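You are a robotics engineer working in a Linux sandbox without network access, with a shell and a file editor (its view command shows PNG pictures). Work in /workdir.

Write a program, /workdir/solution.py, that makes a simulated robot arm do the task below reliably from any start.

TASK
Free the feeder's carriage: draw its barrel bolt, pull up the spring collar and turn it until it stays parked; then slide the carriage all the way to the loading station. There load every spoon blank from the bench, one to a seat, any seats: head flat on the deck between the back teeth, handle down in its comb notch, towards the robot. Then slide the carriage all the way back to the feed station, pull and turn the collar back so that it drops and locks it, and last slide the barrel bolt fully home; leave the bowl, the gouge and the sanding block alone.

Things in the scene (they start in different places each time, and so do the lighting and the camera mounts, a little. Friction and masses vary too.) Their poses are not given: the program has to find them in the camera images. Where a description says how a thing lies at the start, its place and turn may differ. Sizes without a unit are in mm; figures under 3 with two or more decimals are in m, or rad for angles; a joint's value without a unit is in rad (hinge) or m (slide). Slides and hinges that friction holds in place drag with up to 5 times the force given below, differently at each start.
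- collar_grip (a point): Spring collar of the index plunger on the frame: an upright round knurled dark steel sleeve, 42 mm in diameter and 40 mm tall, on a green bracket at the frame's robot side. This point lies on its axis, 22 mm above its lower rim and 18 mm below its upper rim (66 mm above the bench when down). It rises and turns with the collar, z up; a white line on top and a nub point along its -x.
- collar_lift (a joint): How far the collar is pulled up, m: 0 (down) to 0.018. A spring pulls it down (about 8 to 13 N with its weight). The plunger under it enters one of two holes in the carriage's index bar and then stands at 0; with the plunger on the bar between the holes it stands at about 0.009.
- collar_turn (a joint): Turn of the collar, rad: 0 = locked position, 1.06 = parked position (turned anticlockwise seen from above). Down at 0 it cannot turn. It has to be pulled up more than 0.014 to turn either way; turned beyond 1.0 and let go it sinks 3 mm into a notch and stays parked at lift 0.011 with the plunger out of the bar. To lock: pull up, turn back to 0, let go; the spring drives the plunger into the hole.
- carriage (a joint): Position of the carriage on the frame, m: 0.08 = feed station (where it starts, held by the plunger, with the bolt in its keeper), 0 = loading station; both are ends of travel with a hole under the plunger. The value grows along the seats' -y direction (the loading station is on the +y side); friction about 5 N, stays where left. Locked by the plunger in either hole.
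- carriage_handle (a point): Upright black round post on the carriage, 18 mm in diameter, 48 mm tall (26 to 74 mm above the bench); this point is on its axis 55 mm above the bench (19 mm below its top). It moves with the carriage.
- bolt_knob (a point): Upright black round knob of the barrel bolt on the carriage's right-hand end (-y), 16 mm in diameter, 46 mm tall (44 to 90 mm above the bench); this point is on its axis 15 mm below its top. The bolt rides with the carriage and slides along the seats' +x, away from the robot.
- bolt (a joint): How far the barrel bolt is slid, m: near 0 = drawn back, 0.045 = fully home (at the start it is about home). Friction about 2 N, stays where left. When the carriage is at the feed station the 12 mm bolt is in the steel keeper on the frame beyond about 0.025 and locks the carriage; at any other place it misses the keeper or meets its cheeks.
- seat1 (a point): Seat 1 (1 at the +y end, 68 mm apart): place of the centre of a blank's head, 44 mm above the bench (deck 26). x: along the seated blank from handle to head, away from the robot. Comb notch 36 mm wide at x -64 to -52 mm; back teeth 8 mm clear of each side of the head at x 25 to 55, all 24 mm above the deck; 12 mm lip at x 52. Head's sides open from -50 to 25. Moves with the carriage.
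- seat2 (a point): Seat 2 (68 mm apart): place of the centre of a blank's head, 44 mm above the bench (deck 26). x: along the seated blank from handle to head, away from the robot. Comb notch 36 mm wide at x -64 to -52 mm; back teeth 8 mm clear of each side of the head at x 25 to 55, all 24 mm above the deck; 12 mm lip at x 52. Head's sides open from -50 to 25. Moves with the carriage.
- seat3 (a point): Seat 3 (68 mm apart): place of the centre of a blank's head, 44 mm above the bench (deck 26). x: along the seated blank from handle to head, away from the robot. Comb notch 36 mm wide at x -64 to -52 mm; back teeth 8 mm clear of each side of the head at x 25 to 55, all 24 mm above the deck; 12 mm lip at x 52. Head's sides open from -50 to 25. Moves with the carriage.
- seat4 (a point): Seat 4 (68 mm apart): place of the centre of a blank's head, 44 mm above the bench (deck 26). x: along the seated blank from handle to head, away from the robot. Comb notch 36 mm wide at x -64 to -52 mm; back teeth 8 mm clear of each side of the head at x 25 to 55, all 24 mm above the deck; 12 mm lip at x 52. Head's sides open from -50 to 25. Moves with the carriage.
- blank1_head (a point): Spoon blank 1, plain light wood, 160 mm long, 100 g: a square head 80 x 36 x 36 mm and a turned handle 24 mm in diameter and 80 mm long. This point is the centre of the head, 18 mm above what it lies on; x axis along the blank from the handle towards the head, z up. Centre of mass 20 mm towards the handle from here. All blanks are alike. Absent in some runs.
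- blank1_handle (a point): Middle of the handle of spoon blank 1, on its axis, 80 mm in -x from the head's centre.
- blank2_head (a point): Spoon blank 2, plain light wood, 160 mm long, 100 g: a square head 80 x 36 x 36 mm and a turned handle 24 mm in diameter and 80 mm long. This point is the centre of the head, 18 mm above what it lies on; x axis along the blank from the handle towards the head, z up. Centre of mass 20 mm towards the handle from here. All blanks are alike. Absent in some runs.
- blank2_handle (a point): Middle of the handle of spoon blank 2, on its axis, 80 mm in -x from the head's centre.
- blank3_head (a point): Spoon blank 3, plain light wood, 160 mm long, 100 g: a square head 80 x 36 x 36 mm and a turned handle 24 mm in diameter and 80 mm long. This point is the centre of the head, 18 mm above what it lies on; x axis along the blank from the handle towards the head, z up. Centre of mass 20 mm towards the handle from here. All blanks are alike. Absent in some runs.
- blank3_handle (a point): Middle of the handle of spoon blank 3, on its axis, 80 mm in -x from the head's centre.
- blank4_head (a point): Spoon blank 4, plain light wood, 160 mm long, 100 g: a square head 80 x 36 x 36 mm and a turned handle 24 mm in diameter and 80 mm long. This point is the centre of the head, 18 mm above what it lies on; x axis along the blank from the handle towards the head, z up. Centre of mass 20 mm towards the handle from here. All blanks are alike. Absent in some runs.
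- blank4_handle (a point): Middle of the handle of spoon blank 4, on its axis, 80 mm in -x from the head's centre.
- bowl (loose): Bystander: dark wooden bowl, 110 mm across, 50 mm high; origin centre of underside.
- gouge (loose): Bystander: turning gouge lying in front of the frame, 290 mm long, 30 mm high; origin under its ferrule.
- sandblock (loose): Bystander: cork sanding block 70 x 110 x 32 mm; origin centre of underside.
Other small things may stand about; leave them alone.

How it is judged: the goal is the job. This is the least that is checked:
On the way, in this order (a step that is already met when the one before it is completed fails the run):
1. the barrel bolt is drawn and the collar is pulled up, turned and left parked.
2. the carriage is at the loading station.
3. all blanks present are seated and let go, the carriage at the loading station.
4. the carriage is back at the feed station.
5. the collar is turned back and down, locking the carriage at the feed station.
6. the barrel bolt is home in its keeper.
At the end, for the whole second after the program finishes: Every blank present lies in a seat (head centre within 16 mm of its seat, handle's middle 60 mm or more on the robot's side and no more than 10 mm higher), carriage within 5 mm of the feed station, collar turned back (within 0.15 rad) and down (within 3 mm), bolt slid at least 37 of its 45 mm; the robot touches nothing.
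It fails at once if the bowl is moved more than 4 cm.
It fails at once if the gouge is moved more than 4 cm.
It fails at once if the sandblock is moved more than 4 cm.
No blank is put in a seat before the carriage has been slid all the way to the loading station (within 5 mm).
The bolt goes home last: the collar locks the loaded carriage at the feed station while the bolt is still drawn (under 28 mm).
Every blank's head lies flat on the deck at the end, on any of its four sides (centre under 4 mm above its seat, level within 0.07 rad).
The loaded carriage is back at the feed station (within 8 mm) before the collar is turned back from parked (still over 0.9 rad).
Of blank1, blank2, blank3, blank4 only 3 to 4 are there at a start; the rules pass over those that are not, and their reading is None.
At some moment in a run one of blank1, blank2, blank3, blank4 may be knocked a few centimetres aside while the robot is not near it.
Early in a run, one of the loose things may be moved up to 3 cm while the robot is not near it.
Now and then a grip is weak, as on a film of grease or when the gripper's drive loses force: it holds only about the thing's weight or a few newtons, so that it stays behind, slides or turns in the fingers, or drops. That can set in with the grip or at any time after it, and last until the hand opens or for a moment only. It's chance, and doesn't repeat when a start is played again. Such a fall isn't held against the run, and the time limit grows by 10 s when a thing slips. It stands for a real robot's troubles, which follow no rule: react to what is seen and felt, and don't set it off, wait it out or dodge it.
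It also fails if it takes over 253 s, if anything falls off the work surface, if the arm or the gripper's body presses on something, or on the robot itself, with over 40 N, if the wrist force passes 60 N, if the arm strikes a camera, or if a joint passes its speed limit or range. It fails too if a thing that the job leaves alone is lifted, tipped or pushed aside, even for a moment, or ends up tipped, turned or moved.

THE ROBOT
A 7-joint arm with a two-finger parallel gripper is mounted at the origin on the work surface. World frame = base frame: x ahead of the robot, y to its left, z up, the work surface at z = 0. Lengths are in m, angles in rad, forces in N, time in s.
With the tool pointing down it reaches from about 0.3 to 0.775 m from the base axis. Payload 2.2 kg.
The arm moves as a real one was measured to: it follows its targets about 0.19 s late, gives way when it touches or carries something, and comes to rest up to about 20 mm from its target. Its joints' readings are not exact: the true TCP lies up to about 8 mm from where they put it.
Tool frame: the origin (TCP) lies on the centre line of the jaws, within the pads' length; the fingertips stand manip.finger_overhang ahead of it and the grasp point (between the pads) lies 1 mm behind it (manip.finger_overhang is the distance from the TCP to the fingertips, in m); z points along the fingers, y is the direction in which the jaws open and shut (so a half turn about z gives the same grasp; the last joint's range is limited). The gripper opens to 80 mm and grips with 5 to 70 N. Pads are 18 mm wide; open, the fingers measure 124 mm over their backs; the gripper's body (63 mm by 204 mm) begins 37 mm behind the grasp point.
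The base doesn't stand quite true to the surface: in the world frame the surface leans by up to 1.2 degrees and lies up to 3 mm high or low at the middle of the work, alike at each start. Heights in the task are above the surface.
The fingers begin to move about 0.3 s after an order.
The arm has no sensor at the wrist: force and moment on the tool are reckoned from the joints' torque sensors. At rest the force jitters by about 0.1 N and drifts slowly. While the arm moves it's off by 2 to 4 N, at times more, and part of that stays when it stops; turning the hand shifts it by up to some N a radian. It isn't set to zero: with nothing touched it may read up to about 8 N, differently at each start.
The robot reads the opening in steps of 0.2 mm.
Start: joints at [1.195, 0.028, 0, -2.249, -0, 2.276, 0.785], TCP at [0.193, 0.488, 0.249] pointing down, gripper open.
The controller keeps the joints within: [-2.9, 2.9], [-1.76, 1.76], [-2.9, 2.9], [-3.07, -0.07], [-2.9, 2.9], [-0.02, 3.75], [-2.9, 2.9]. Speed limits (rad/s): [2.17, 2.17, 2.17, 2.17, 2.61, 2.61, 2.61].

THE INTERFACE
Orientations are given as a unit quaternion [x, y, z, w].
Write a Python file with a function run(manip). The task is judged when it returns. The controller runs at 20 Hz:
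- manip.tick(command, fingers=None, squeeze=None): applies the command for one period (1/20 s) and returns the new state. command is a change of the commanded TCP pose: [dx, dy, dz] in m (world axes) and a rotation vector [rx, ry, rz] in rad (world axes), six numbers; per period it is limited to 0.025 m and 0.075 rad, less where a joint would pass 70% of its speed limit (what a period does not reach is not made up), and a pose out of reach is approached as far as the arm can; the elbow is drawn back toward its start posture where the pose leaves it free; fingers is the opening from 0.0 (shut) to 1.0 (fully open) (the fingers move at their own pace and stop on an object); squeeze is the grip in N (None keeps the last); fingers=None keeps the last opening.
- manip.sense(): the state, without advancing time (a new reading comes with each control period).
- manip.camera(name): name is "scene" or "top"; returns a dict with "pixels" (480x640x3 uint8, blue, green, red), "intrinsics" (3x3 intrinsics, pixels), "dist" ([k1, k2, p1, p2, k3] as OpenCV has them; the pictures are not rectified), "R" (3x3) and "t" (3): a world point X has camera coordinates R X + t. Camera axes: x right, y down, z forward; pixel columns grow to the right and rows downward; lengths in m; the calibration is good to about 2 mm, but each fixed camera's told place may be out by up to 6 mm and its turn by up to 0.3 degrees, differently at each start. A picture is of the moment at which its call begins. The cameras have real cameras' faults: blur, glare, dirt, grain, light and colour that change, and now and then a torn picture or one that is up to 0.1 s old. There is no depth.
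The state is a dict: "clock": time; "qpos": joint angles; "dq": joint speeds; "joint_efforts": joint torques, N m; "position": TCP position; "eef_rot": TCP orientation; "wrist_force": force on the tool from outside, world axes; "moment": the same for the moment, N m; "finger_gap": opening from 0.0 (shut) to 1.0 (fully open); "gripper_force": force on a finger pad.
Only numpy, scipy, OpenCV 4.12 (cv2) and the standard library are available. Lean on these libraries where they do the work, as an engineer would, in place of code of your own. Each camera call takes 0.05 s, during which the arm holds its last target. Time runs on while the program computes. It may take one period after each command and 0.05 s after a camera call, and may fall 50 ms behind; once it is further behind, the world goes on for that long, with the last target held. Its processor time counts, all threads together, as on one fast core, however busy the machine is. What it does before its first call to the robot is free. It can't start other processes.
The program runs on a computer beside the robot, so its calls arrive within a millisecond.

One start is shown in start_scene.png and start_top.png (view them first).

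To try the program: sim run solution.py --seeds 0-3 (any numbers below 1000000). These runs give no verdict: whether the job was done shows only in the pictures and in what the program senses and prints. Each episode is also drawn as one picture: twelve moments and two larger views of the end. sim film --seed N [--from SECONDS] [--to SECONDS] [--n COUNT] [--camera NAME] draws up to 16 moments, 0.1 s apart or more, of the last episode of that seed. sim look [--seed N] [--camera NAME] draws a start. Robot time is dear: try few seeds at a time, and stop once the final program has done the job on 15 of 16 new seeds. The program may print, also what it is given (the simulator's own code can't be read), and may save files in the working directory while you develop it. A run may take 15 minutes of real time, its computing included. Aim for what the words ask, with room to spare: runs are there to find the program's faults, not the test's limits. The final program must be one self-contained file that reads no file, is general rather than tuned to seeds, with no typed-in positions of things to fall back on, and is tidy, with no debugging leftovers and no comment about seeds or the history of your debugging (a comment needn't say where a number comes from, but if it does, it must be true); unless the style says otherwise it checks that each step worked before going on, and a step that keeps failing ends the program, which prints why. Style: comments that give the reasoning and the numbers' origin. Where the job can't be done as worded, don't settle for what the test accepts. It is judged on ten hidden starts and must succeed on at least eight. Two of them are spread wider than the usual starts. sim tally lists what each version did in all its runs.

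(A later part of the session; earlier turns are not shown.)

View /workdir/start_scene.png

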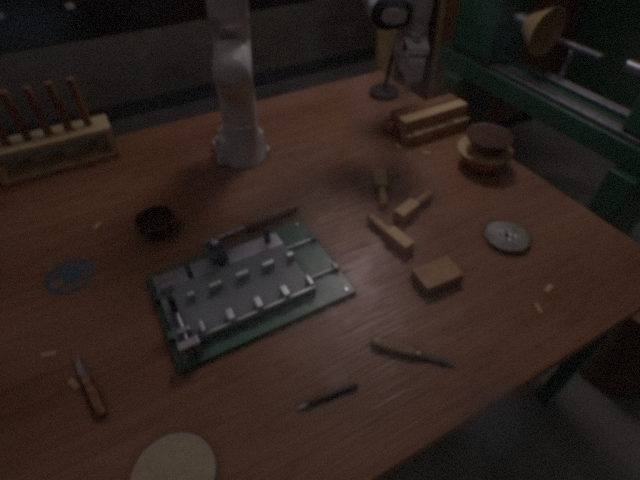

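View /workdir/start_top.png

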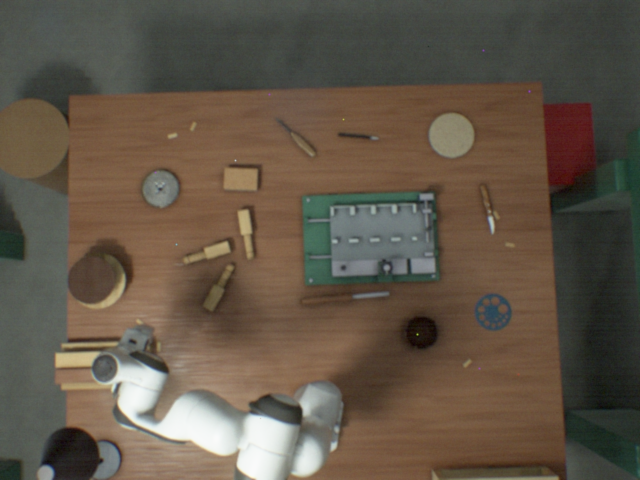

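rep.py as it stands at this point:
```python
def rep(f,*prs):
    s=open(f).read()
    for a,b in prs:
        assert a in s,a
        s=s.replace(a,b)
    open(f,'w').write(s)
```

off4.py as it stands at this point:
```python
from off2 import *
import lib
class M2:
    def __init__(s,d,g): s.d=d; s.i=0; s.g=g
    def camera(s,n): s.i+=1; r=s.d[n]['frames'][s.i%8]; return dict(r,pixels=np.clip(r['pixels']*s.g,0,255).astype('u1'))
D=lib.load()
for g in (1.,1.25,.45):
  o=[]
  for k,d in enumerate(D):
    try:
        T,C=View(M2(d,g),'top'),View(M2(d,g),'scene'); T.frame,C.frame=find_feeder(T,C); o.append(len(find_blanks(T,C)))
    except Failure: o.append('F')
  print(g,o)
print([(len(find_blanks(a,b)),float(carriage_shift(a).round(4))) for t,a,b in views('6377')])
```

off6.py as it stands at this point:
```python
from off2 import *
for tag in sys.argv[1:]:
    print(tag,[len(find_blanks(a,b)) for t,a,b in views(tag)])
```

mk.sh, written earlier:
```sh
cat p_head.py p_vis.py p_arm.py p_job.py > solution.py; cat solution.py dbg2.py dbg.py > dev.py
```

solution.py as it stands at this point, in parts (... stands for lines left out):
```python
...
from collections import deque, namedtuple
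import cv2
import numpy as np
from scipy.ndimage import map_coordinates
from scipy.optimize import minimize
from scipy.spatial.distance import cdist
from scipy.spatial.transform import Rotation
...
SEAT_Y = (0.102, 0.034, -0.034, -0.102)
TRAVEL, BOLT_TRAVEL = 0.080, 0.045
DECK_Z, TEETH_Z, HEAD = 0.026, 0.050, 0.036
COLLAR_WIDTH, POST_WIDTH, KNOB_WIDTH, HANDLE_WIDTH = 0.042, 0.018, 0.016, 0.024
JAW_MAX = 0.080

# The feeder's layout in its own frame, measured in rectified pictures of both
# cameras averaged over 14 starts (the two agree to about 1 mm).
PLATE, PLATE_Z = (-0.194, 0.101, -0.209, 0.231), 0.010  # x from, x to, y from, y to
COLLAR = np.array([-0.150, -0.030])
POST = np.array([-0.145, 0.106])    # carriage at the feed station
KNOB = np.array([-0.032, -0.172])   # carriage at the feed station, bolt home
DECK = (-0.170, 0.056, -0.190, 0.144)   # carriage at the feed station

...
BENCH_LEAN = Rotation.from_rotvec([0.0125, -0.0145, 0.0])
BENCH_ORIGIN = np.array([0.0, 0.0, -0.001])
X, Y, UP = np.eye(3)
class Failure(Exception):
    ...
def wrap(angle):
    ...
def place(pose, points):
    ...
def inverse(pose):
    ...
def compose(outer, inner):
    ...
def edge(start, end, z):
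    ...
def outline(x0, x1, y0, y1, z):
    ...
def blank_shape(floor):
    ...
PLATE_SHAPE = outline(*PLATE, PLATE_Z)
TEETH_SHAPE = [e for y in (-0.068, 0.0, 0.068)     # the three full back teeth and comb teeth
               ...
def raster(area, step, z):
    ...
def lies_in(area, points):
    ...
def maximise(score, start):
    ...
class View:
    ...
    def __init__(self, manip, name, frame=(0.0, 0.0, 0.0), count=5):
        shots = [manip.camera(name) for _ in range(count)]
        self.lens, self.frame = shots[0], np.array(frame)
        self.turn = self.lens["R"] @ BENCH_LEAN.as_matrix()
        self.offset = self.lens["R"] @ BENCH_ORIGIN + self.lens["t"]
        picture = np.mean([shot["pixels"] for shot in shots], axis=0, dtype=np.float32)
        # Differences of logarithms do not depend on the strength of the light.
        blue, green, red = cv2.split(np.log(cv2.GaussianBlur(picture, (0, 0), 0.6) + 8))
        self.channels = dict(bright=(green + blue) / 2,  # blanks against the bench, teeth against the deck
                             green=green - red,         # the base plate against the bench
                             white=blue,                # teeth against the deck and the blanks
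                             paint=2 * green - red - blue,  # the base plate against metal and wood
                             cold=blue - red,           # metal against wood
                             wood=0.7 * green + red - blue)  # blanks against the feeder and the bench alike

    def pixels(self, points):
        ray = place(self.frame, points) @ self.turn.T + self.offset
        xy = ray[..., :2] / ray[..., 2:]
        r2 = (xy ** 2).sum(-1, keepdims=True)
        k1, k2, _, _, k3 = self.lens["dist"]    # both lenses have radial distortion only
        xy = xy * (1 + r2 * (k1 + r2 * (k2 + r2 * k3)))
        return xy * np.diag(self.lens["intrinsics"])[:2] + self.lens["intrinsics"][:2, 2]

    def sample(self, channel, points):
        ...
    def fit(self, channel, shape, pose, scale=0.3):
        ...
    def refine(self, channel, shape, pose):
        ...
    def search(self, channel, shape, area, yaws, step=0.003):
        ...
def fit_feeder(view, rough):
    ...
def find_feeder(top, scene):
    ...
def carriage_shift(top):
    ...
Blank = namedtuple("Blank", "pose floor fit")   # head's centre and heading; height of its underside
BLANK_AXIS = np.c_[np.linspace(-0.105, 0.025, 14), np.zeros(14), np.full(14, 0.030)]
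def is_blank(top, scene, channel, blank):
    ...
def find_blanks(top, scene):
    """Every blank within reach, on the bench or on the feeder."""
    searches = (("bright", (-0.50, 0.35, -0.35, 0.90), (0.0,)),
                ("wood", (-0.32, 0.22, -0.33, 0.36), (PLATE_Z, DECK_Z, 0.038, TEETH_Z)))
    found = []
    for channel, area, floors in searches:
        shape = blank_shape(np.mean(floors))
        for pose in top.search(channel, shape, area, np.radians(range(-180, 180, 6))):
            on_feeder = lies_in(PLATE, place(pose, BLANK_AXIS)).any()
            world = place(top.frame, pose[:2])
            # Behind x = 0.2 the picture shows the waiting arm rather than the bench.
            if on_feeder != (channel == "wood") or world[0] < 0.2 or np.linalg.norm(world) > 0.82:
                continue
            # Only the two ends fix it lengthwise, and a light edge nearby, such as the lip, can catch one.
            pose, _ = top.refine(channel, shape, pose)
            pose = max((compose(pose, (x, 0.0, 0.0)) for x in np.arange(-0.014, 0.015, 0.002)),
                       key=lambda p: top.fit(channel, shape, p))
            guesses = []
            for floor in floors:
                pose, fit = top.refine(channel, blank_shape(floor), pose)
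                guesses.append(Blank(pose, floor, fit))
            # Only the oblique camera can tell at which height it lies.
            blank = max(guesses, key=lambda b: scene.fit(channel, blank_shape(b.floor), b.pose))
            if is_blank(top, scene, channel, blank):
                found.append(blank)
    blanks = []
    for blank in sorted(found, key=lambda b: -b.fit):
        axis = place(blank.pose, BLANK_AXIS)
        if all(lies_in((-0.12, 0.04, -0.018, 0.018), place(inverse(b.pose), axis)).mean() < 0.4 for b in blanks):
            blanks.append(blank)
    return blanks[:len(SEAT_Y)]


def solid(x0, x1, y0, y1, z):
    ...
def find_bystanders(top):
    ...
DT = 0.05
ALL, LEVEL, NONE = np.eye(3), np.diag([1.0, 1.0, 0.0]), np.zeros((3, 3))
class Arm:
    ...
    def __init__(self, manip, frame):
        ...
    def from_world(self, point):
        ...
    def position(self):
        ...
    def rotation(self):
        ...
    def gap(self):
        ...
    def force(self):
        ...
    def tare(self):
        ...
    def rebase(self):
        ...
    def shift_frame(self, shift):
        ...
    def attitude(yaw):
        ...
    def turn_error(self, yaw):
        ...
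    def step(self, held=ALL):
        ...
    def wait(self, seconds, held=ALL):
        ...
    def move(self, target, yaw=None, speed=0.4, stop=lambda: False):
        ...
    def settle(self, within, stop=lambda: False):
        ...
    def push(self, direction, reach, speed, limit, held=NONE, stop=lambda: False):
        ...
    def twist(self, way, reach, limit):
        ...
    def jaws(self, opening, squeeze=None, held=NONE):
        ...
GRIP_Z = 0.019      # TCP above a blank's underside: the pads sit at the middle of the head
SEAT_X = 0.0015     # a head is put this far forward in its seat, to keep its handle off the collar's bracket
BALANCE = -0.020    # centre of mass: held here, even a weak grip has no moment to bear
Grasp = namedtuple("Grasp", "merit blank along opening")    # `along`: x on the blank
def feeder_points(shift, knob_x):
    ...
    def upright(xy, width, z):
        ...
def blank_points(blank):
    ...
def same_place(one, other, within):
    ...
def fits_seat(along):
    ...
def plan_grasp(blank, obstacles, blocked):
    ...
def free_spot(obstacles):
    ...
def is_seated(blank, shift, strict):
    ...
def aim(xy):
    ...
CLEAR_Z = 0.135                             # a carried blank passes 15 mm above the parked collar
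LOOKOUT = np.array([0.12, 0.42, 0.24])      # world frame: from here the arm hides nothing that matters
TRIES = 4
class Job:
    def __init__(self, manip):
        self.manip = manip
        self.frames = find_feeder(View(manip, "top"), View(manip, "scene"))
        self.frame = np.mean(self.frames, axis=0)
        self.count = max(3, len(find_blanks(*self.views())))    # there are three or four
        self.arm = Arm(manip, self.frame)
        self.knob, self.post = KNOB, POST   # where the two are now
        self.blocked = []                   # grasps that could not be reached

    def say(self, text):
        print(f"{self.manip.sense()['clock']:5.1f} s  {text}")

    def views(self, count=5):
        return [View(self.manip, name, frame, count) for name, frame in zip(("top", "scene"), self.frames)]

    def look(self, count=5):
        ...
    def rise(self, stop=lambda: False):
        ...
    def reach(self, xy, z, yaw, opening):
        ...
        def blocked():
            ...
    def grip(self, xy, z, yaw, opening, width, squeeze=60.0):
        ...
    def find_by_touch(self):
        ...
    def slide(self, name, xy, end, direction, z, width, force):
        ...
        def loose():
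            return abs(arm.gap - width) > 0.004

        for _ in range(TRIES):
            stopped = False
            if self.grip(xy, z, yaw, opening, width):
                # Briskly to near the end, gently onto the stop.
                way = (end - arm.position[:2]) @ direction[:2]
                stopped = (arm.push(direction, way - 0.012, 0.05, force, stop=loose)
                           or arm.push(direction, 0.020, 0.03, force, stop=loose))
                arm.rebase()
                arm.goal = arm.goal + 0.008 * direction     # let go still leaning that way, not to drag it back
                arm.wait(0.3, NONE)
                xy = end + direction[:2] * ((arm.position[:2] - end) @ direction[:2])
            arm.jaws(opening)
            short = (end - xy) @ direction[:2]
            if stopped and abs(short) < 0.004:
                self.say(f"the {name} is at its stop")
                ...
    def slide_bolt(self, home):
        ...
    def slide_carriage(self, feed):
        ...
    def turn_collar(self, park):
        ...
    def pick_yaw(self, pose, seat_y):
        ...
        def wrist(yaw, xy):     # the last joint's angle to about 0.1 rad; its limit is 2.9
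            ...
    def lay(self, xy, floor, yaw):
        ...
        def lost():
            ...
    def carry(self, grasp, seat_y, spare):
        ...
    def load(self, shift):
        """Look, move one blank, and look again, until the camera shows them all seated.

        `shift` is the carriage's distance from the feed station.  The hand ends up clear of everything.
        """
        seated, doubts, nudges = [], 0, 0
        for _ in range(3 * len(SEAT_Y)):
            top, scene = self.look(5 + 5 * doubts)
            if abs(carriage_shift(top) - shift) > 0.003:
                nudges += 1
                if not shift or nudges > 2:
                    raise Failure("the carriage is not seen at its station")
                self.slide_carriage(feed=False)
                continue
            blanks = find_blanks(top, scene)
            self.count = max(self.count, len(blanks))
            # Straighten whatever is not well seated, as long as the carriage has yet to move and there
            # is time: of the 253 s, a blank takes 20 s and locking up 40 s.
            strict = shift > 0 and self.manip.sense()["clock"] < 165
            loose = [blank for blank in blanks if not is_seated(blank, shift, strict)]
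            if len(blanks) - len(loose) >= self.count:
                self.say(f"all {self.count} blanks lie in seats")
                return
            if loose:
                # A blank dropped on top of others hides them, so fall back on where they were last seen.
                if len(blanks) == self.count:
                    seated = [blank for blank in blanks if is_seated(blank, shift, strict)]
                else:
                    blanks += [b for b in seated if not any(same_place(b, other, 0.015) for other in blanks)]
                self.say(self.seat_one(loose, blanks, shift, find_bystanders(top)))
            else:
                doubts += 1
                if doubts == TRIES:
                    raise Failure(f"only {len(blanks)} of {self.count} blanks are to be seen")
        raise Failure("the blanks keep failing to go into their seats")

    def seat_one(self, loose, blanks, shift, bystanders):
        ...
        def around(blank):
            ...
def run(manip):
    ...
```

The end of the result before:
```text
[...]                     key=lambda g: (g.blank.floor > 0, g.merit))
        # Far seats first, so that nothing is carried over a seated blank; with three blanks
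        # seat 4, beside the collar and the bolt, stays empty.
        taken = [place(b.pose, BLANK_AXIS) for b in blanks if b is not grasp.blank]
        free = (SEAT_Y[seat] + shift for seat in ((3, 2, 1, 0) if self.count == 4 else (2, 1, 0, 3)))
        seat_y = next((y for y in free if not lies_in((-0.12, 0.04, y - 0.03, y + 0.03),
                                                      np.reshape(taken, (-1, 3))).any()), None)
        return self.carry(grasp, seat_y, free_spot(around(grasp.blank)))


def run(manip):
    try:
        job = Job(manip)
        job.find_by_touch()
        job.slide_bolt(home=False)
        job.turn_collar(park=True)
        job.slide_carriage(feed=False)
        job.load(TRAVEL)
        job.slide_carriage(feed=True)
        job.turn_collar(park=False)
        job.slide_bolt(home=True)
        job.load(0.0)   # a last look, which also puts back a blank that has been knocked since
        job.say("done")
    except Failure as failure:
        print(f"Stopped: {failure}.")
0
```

```bash
cd /workdir; python3 - <<'E'
from rep import rep
rep('p_job.py',("        self.count = max(3, len(find_blanks(*self.views())))    # there are three or four\n","        self.sightings = [len(find_blanks(*self.views()))]  # how many blanks each look has shown\n"),
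("    def say(self, text):",'''    @property
    def count(self):
        """There are three blanks or four; one look alone could be mistaken about a fourth."""
        return 4 if self.sightings.count(4) >= 2 else 3

    def say(self, text):'''),("self.count = max(self.count, len(blanks))","self.sightings.append(len(blanks))"),
("if len(blanks) - len(loose) >= self.count:\n                self.say(f\"all {self.count} blanks","if not loose and len(blanks) >= self.count:\n                self.say(f\"all {len(blanks)} blanks"),
("if len(blanks) == self.count:","if len(blanks) >= self.count:"),
("    def count","    def count"))
rep('p_vis.py',("""    searches = (("bright", (-0.50, 0.35, -0.35, 0.90), (0.0,)),
""","""    x, y = place(inverse(top.frame), [(0.12, -0.50), (0.12, 0.70), (0.90, -0.50), (0.90, 0.70)]).T
    searches = (("bright", (x.min(), x.max(), y.min(), y.max()), (0.0,)),
"""))
s=open('p_vis.py').read(); i=s.index('        self.channels = dict('); j=s.index('    def pixels')
s=s[:i]+'''        self.channels = dict(bright=(green + blue) / 2,         # blanks against the bench
                             white=blue,                        # teeth against the deck and the blanks
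                             green=green - red,                 # the base plate against the bench
                             paint=2 * green - red - blue,      # the base plate against metal and wood
                             cold=blue - red,                   # metal against wood
                             wood=0.7 * green + red - blue)     # blanks against feeder and bench alike

'''+s[j:]; open('p_vis.py','w').write(s)
rep('p_head.py',("(the two agree to about 1 mm).","(the two agree to about 1 mm) and checked by touch."))
E
sh mk.sh; python3 off4.py; python3 off6.py 5279 5642 6377 9220 564 3721 6619 8498 5878 441 7387 5679 1055 4853; python3 -m pyflakes solution.py 2>/dev/null; sim run solution.py --seeds 200-203 | grep -v "at its stop"
```

```text
1.0 [4, 4, 4, 4, 3, 3, 3, 4, 3, 4, 4, 4, 4, 3]
1.25 [4, 4, 4, 4, 3, 3, 3, 4, 3, 4, 4, 4, 4, 3]
0.45 [4, 4, 4, 4, 3, 3, 3, 4, 3, 4, 4, 4, 4, 3]
[(4, 0.001), (4, 0.081), (4, 0.081), (4, 0.0805), (4, 0.08), (4, 0.08), (4, 0.0005)]
5279 [4, 4, 4, 4, 4, 4, 4, 4]
5642 [3, 3, 3, 3, 3, 3, 3, 3]
6377 [4, 4, 4, 4, 4, 4, 4]
9220 [4, 4, 4, 4, 4, 4, 4]
564 [3, 3, 3, 3, 3, 3, 3, 3, 3]
3721 [3, 3, 3, 3, 3, 3, 3, 3]
6619 [4, 4, 4, 4, 4, 4, 4]
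8498 [3, 3, 3, 3, 1, 3, 3, 3, 3, 3]
5878 [3, 3, 3, 3, 3, 3, 3, 3, 3]
441 [4, 4, 4, 4, 4, 4, 4]
7387 [3, 3, 3, 3, 3, 3, 3]
5679 [4, 4, 4, 4, 4, 4, 4]
1055 [4, 4, 4, 4, 4, 4, 4, 4]
4853 [4, 4, 4, 4, 4, 4, 4, 4]
seed 200: ran (147.42 s, 9.12 s of it while the program computed)
  peaks (forces smoothed over 0.04 s; joint_speed as a share of its limit): {'wrist_N': 35.76, 'joint_speed': 0.58}
  printed:
     34.4 s  the collar is parked
     63.2 s  blank put in a seat
     84.7 s  blank put in a seat
    105.0 s  blank put in a seat
    110.8 s  all 3 blanks lie in seats
    132.1 s  the collar is down
    146.1 s  all 3 blanks lie in seats
    146.1 s  done
seed 201: ran (164.16 s, 10.76 s of it while the program computed)
  peaks (forces smoothed over 0.04 s; joint_speed as a share of its limit): {'wrist_N': 36.3, 'joint_speed': 0.7}
  printed:
     34.1 s  the collar is parked
     62.1 s  blank put in a seat
     82.9 s  blank put in a seat
    103.0 s  blank put in a seat
    123.2 s  blank put in a seat
    128.5 s  all 4 blanks lie in seats
    148.7 s  the collar is down
    162.9 s  all 4 blanks lie in seats
    162.9 s  done
seed 202: ran (197.68 s, 11.93 s of it while the program computed)
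  peaks (forces smoothed over 0.04 s; joint_speed as a share of its limit): {'wrist_N': 36.73, 'joint_speed': 0.67}
  printed:
     34.2 s  the collar is parked
     62.9 s  blank laid aside for a better grip
     82.4 s  blank put in a seat
    104.7 s  blank put in a seat
    124.3 s  blank put in a seat
    136.9 s  the blank slipped from the fingers
    156.3 s  blank put in a seat
    161.6 s  all 4 blanks lie in seats
    182.2 s  the collar is down
    196.4 s  all 4 blanks lie in seats
    196.4 s  done
seed 203: ran (160.72 s, 9.47 s of it while the program computed)
  peaks (forces smoothed over 0.04 s; joint_speed as a share of its limit): {'wrist_N': 38.63, 'joint_speed': 0.7}
  printed:
     33.5 s  the collar is parked
     62.2 s  blank put in a seat
     81.3 s  blank put in a seat
    100.9 s  blank put in a seat
    119.8 s  blank put in a seat
    125.3 s  all 4 blanks lie in seats
    145.6 s  the collar is down
    159.4 s  all 4 blanks lie in seats
    159.4 s  done
seed 200 drawn, picture: /workdir/pics/film_47_200.png
seed 201 drawn, picture: /workdir/pics/film_47_201.png
seed 202 drawn, picture: /workdir/pics/film_47_202.png
seed 203 drawn, picture: /workdir/pics/film_47_203.png
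4 run
```

```bash
cd /workdir; cat > ends.py <<'E'
import sys,glob,cv2,numpy as np
r=[]
for s in sys.argv[1:]:
    f=sorted(glob.glob('pics/film_*_%s.png'%s))[-1]; I=cv2.imread(f)
    a=cv2.resize(I[790:1030,110:510],None,fx=2.2,fy=2.2,interpolation=cv2.INTER_CUBIC); b=cv2.resize(I[810:1050,680:1080],None,fx=2.2,fy=2.2,interpolation=cv2.INTER_CUBIC)
    cv2.putText(a,s,(5,30),0,1,(255,255,255),2); r.append(np.hstack([a,b]))
cv2.imwrite('a.png',np.vstack(r))
E
python3 ends.py 200 201 202 203; sim run solution.py --seeds 204-207 | grep -v -e "at its stop" -e drawn; cp a.png e1.png; python3 ends.py 204 205 206 207
```

View /workdir/e1.png

View /workdir/a.png

```text
seed 204: ran (157.18 s, 10.43 s of it while the program computed)
  peaks (forces smoothed over 0.04 s; joint_speed as a share of its limit): {'wrist_N': 35.68, 'joint_speed': 0.66}
  printed:
     33.5 s  the collar is parked
     63.0 s  blank put in a seat
     76.9 s  the blank slipped from the fingers
     94.1 s  blank put in a seat
    116.2 s  blank put in a seat
    121.5 s  all 3 blanks lie in seats
    141.9 s  the collar is down
    155.9 s  all 3 blanks lie in seats
    155.9 s  done
seed 205: ran (166.93 s, 9.93 s of it while the program computed)
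  peaks (forces smoothed over 0.04 s; joint_speed as a share of its limit): {'wrist_N': 36.94, 'joint_speed': 0.7}
  printed:
     34.3 s  the collar is parked
     64.6 s  blank put in a seat
     83.8 s  blank put in a seat
    102.8 s  blank put in a seat
    125.0 s  blank put in a seat
    130.5 s  all 4 blanks lie in seats
    151.5 s  the collar is down
    165.6 s  all 4 blanks lie in seats
    165.6 s  done
seed 206: ran (173.76 s, 11.26 s of it while the program computed)
  peaks (forces smoothed over 0.04 s; joint_speed as a share of its limit): {'wrist_N': 36.46, 'joint_speed': 0.7}
  printed:
     32.9 s  the collar is parked
     60.1 s  blank put in a seat
     79.1 s  blank put in a seat
     97.6 s  blank put in a seat
    116.6 s  blank laid aside for a better grip
    133.6 s  blank put in a seat
    139.0 s  all 4 blanks lie in seats
    158.8 s  the collar is down
    172.5 s  all 4 blanks lie in seats
    172.5 s  done
seed 207: ran (143.54 s, 8.74 s of it while the program computed)
  peaks (forces smoothed over 0.04 s; joint_speed as a share of its limit): {'wrist_N': 37.14, 'joint_speed': 0.7}
  printed:
     34.1 s  the collar is parked
     62.5 s  blank put in a seat
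     82.9 s  blank put in a seat
    101.9 s  blank put in a seat
    107.3 s  all 3 blanks lie in seats
    127.9 s  the collar is down
    142.2 s  all 3 blanks lie in seats
    142.2 s  done
4 run
```

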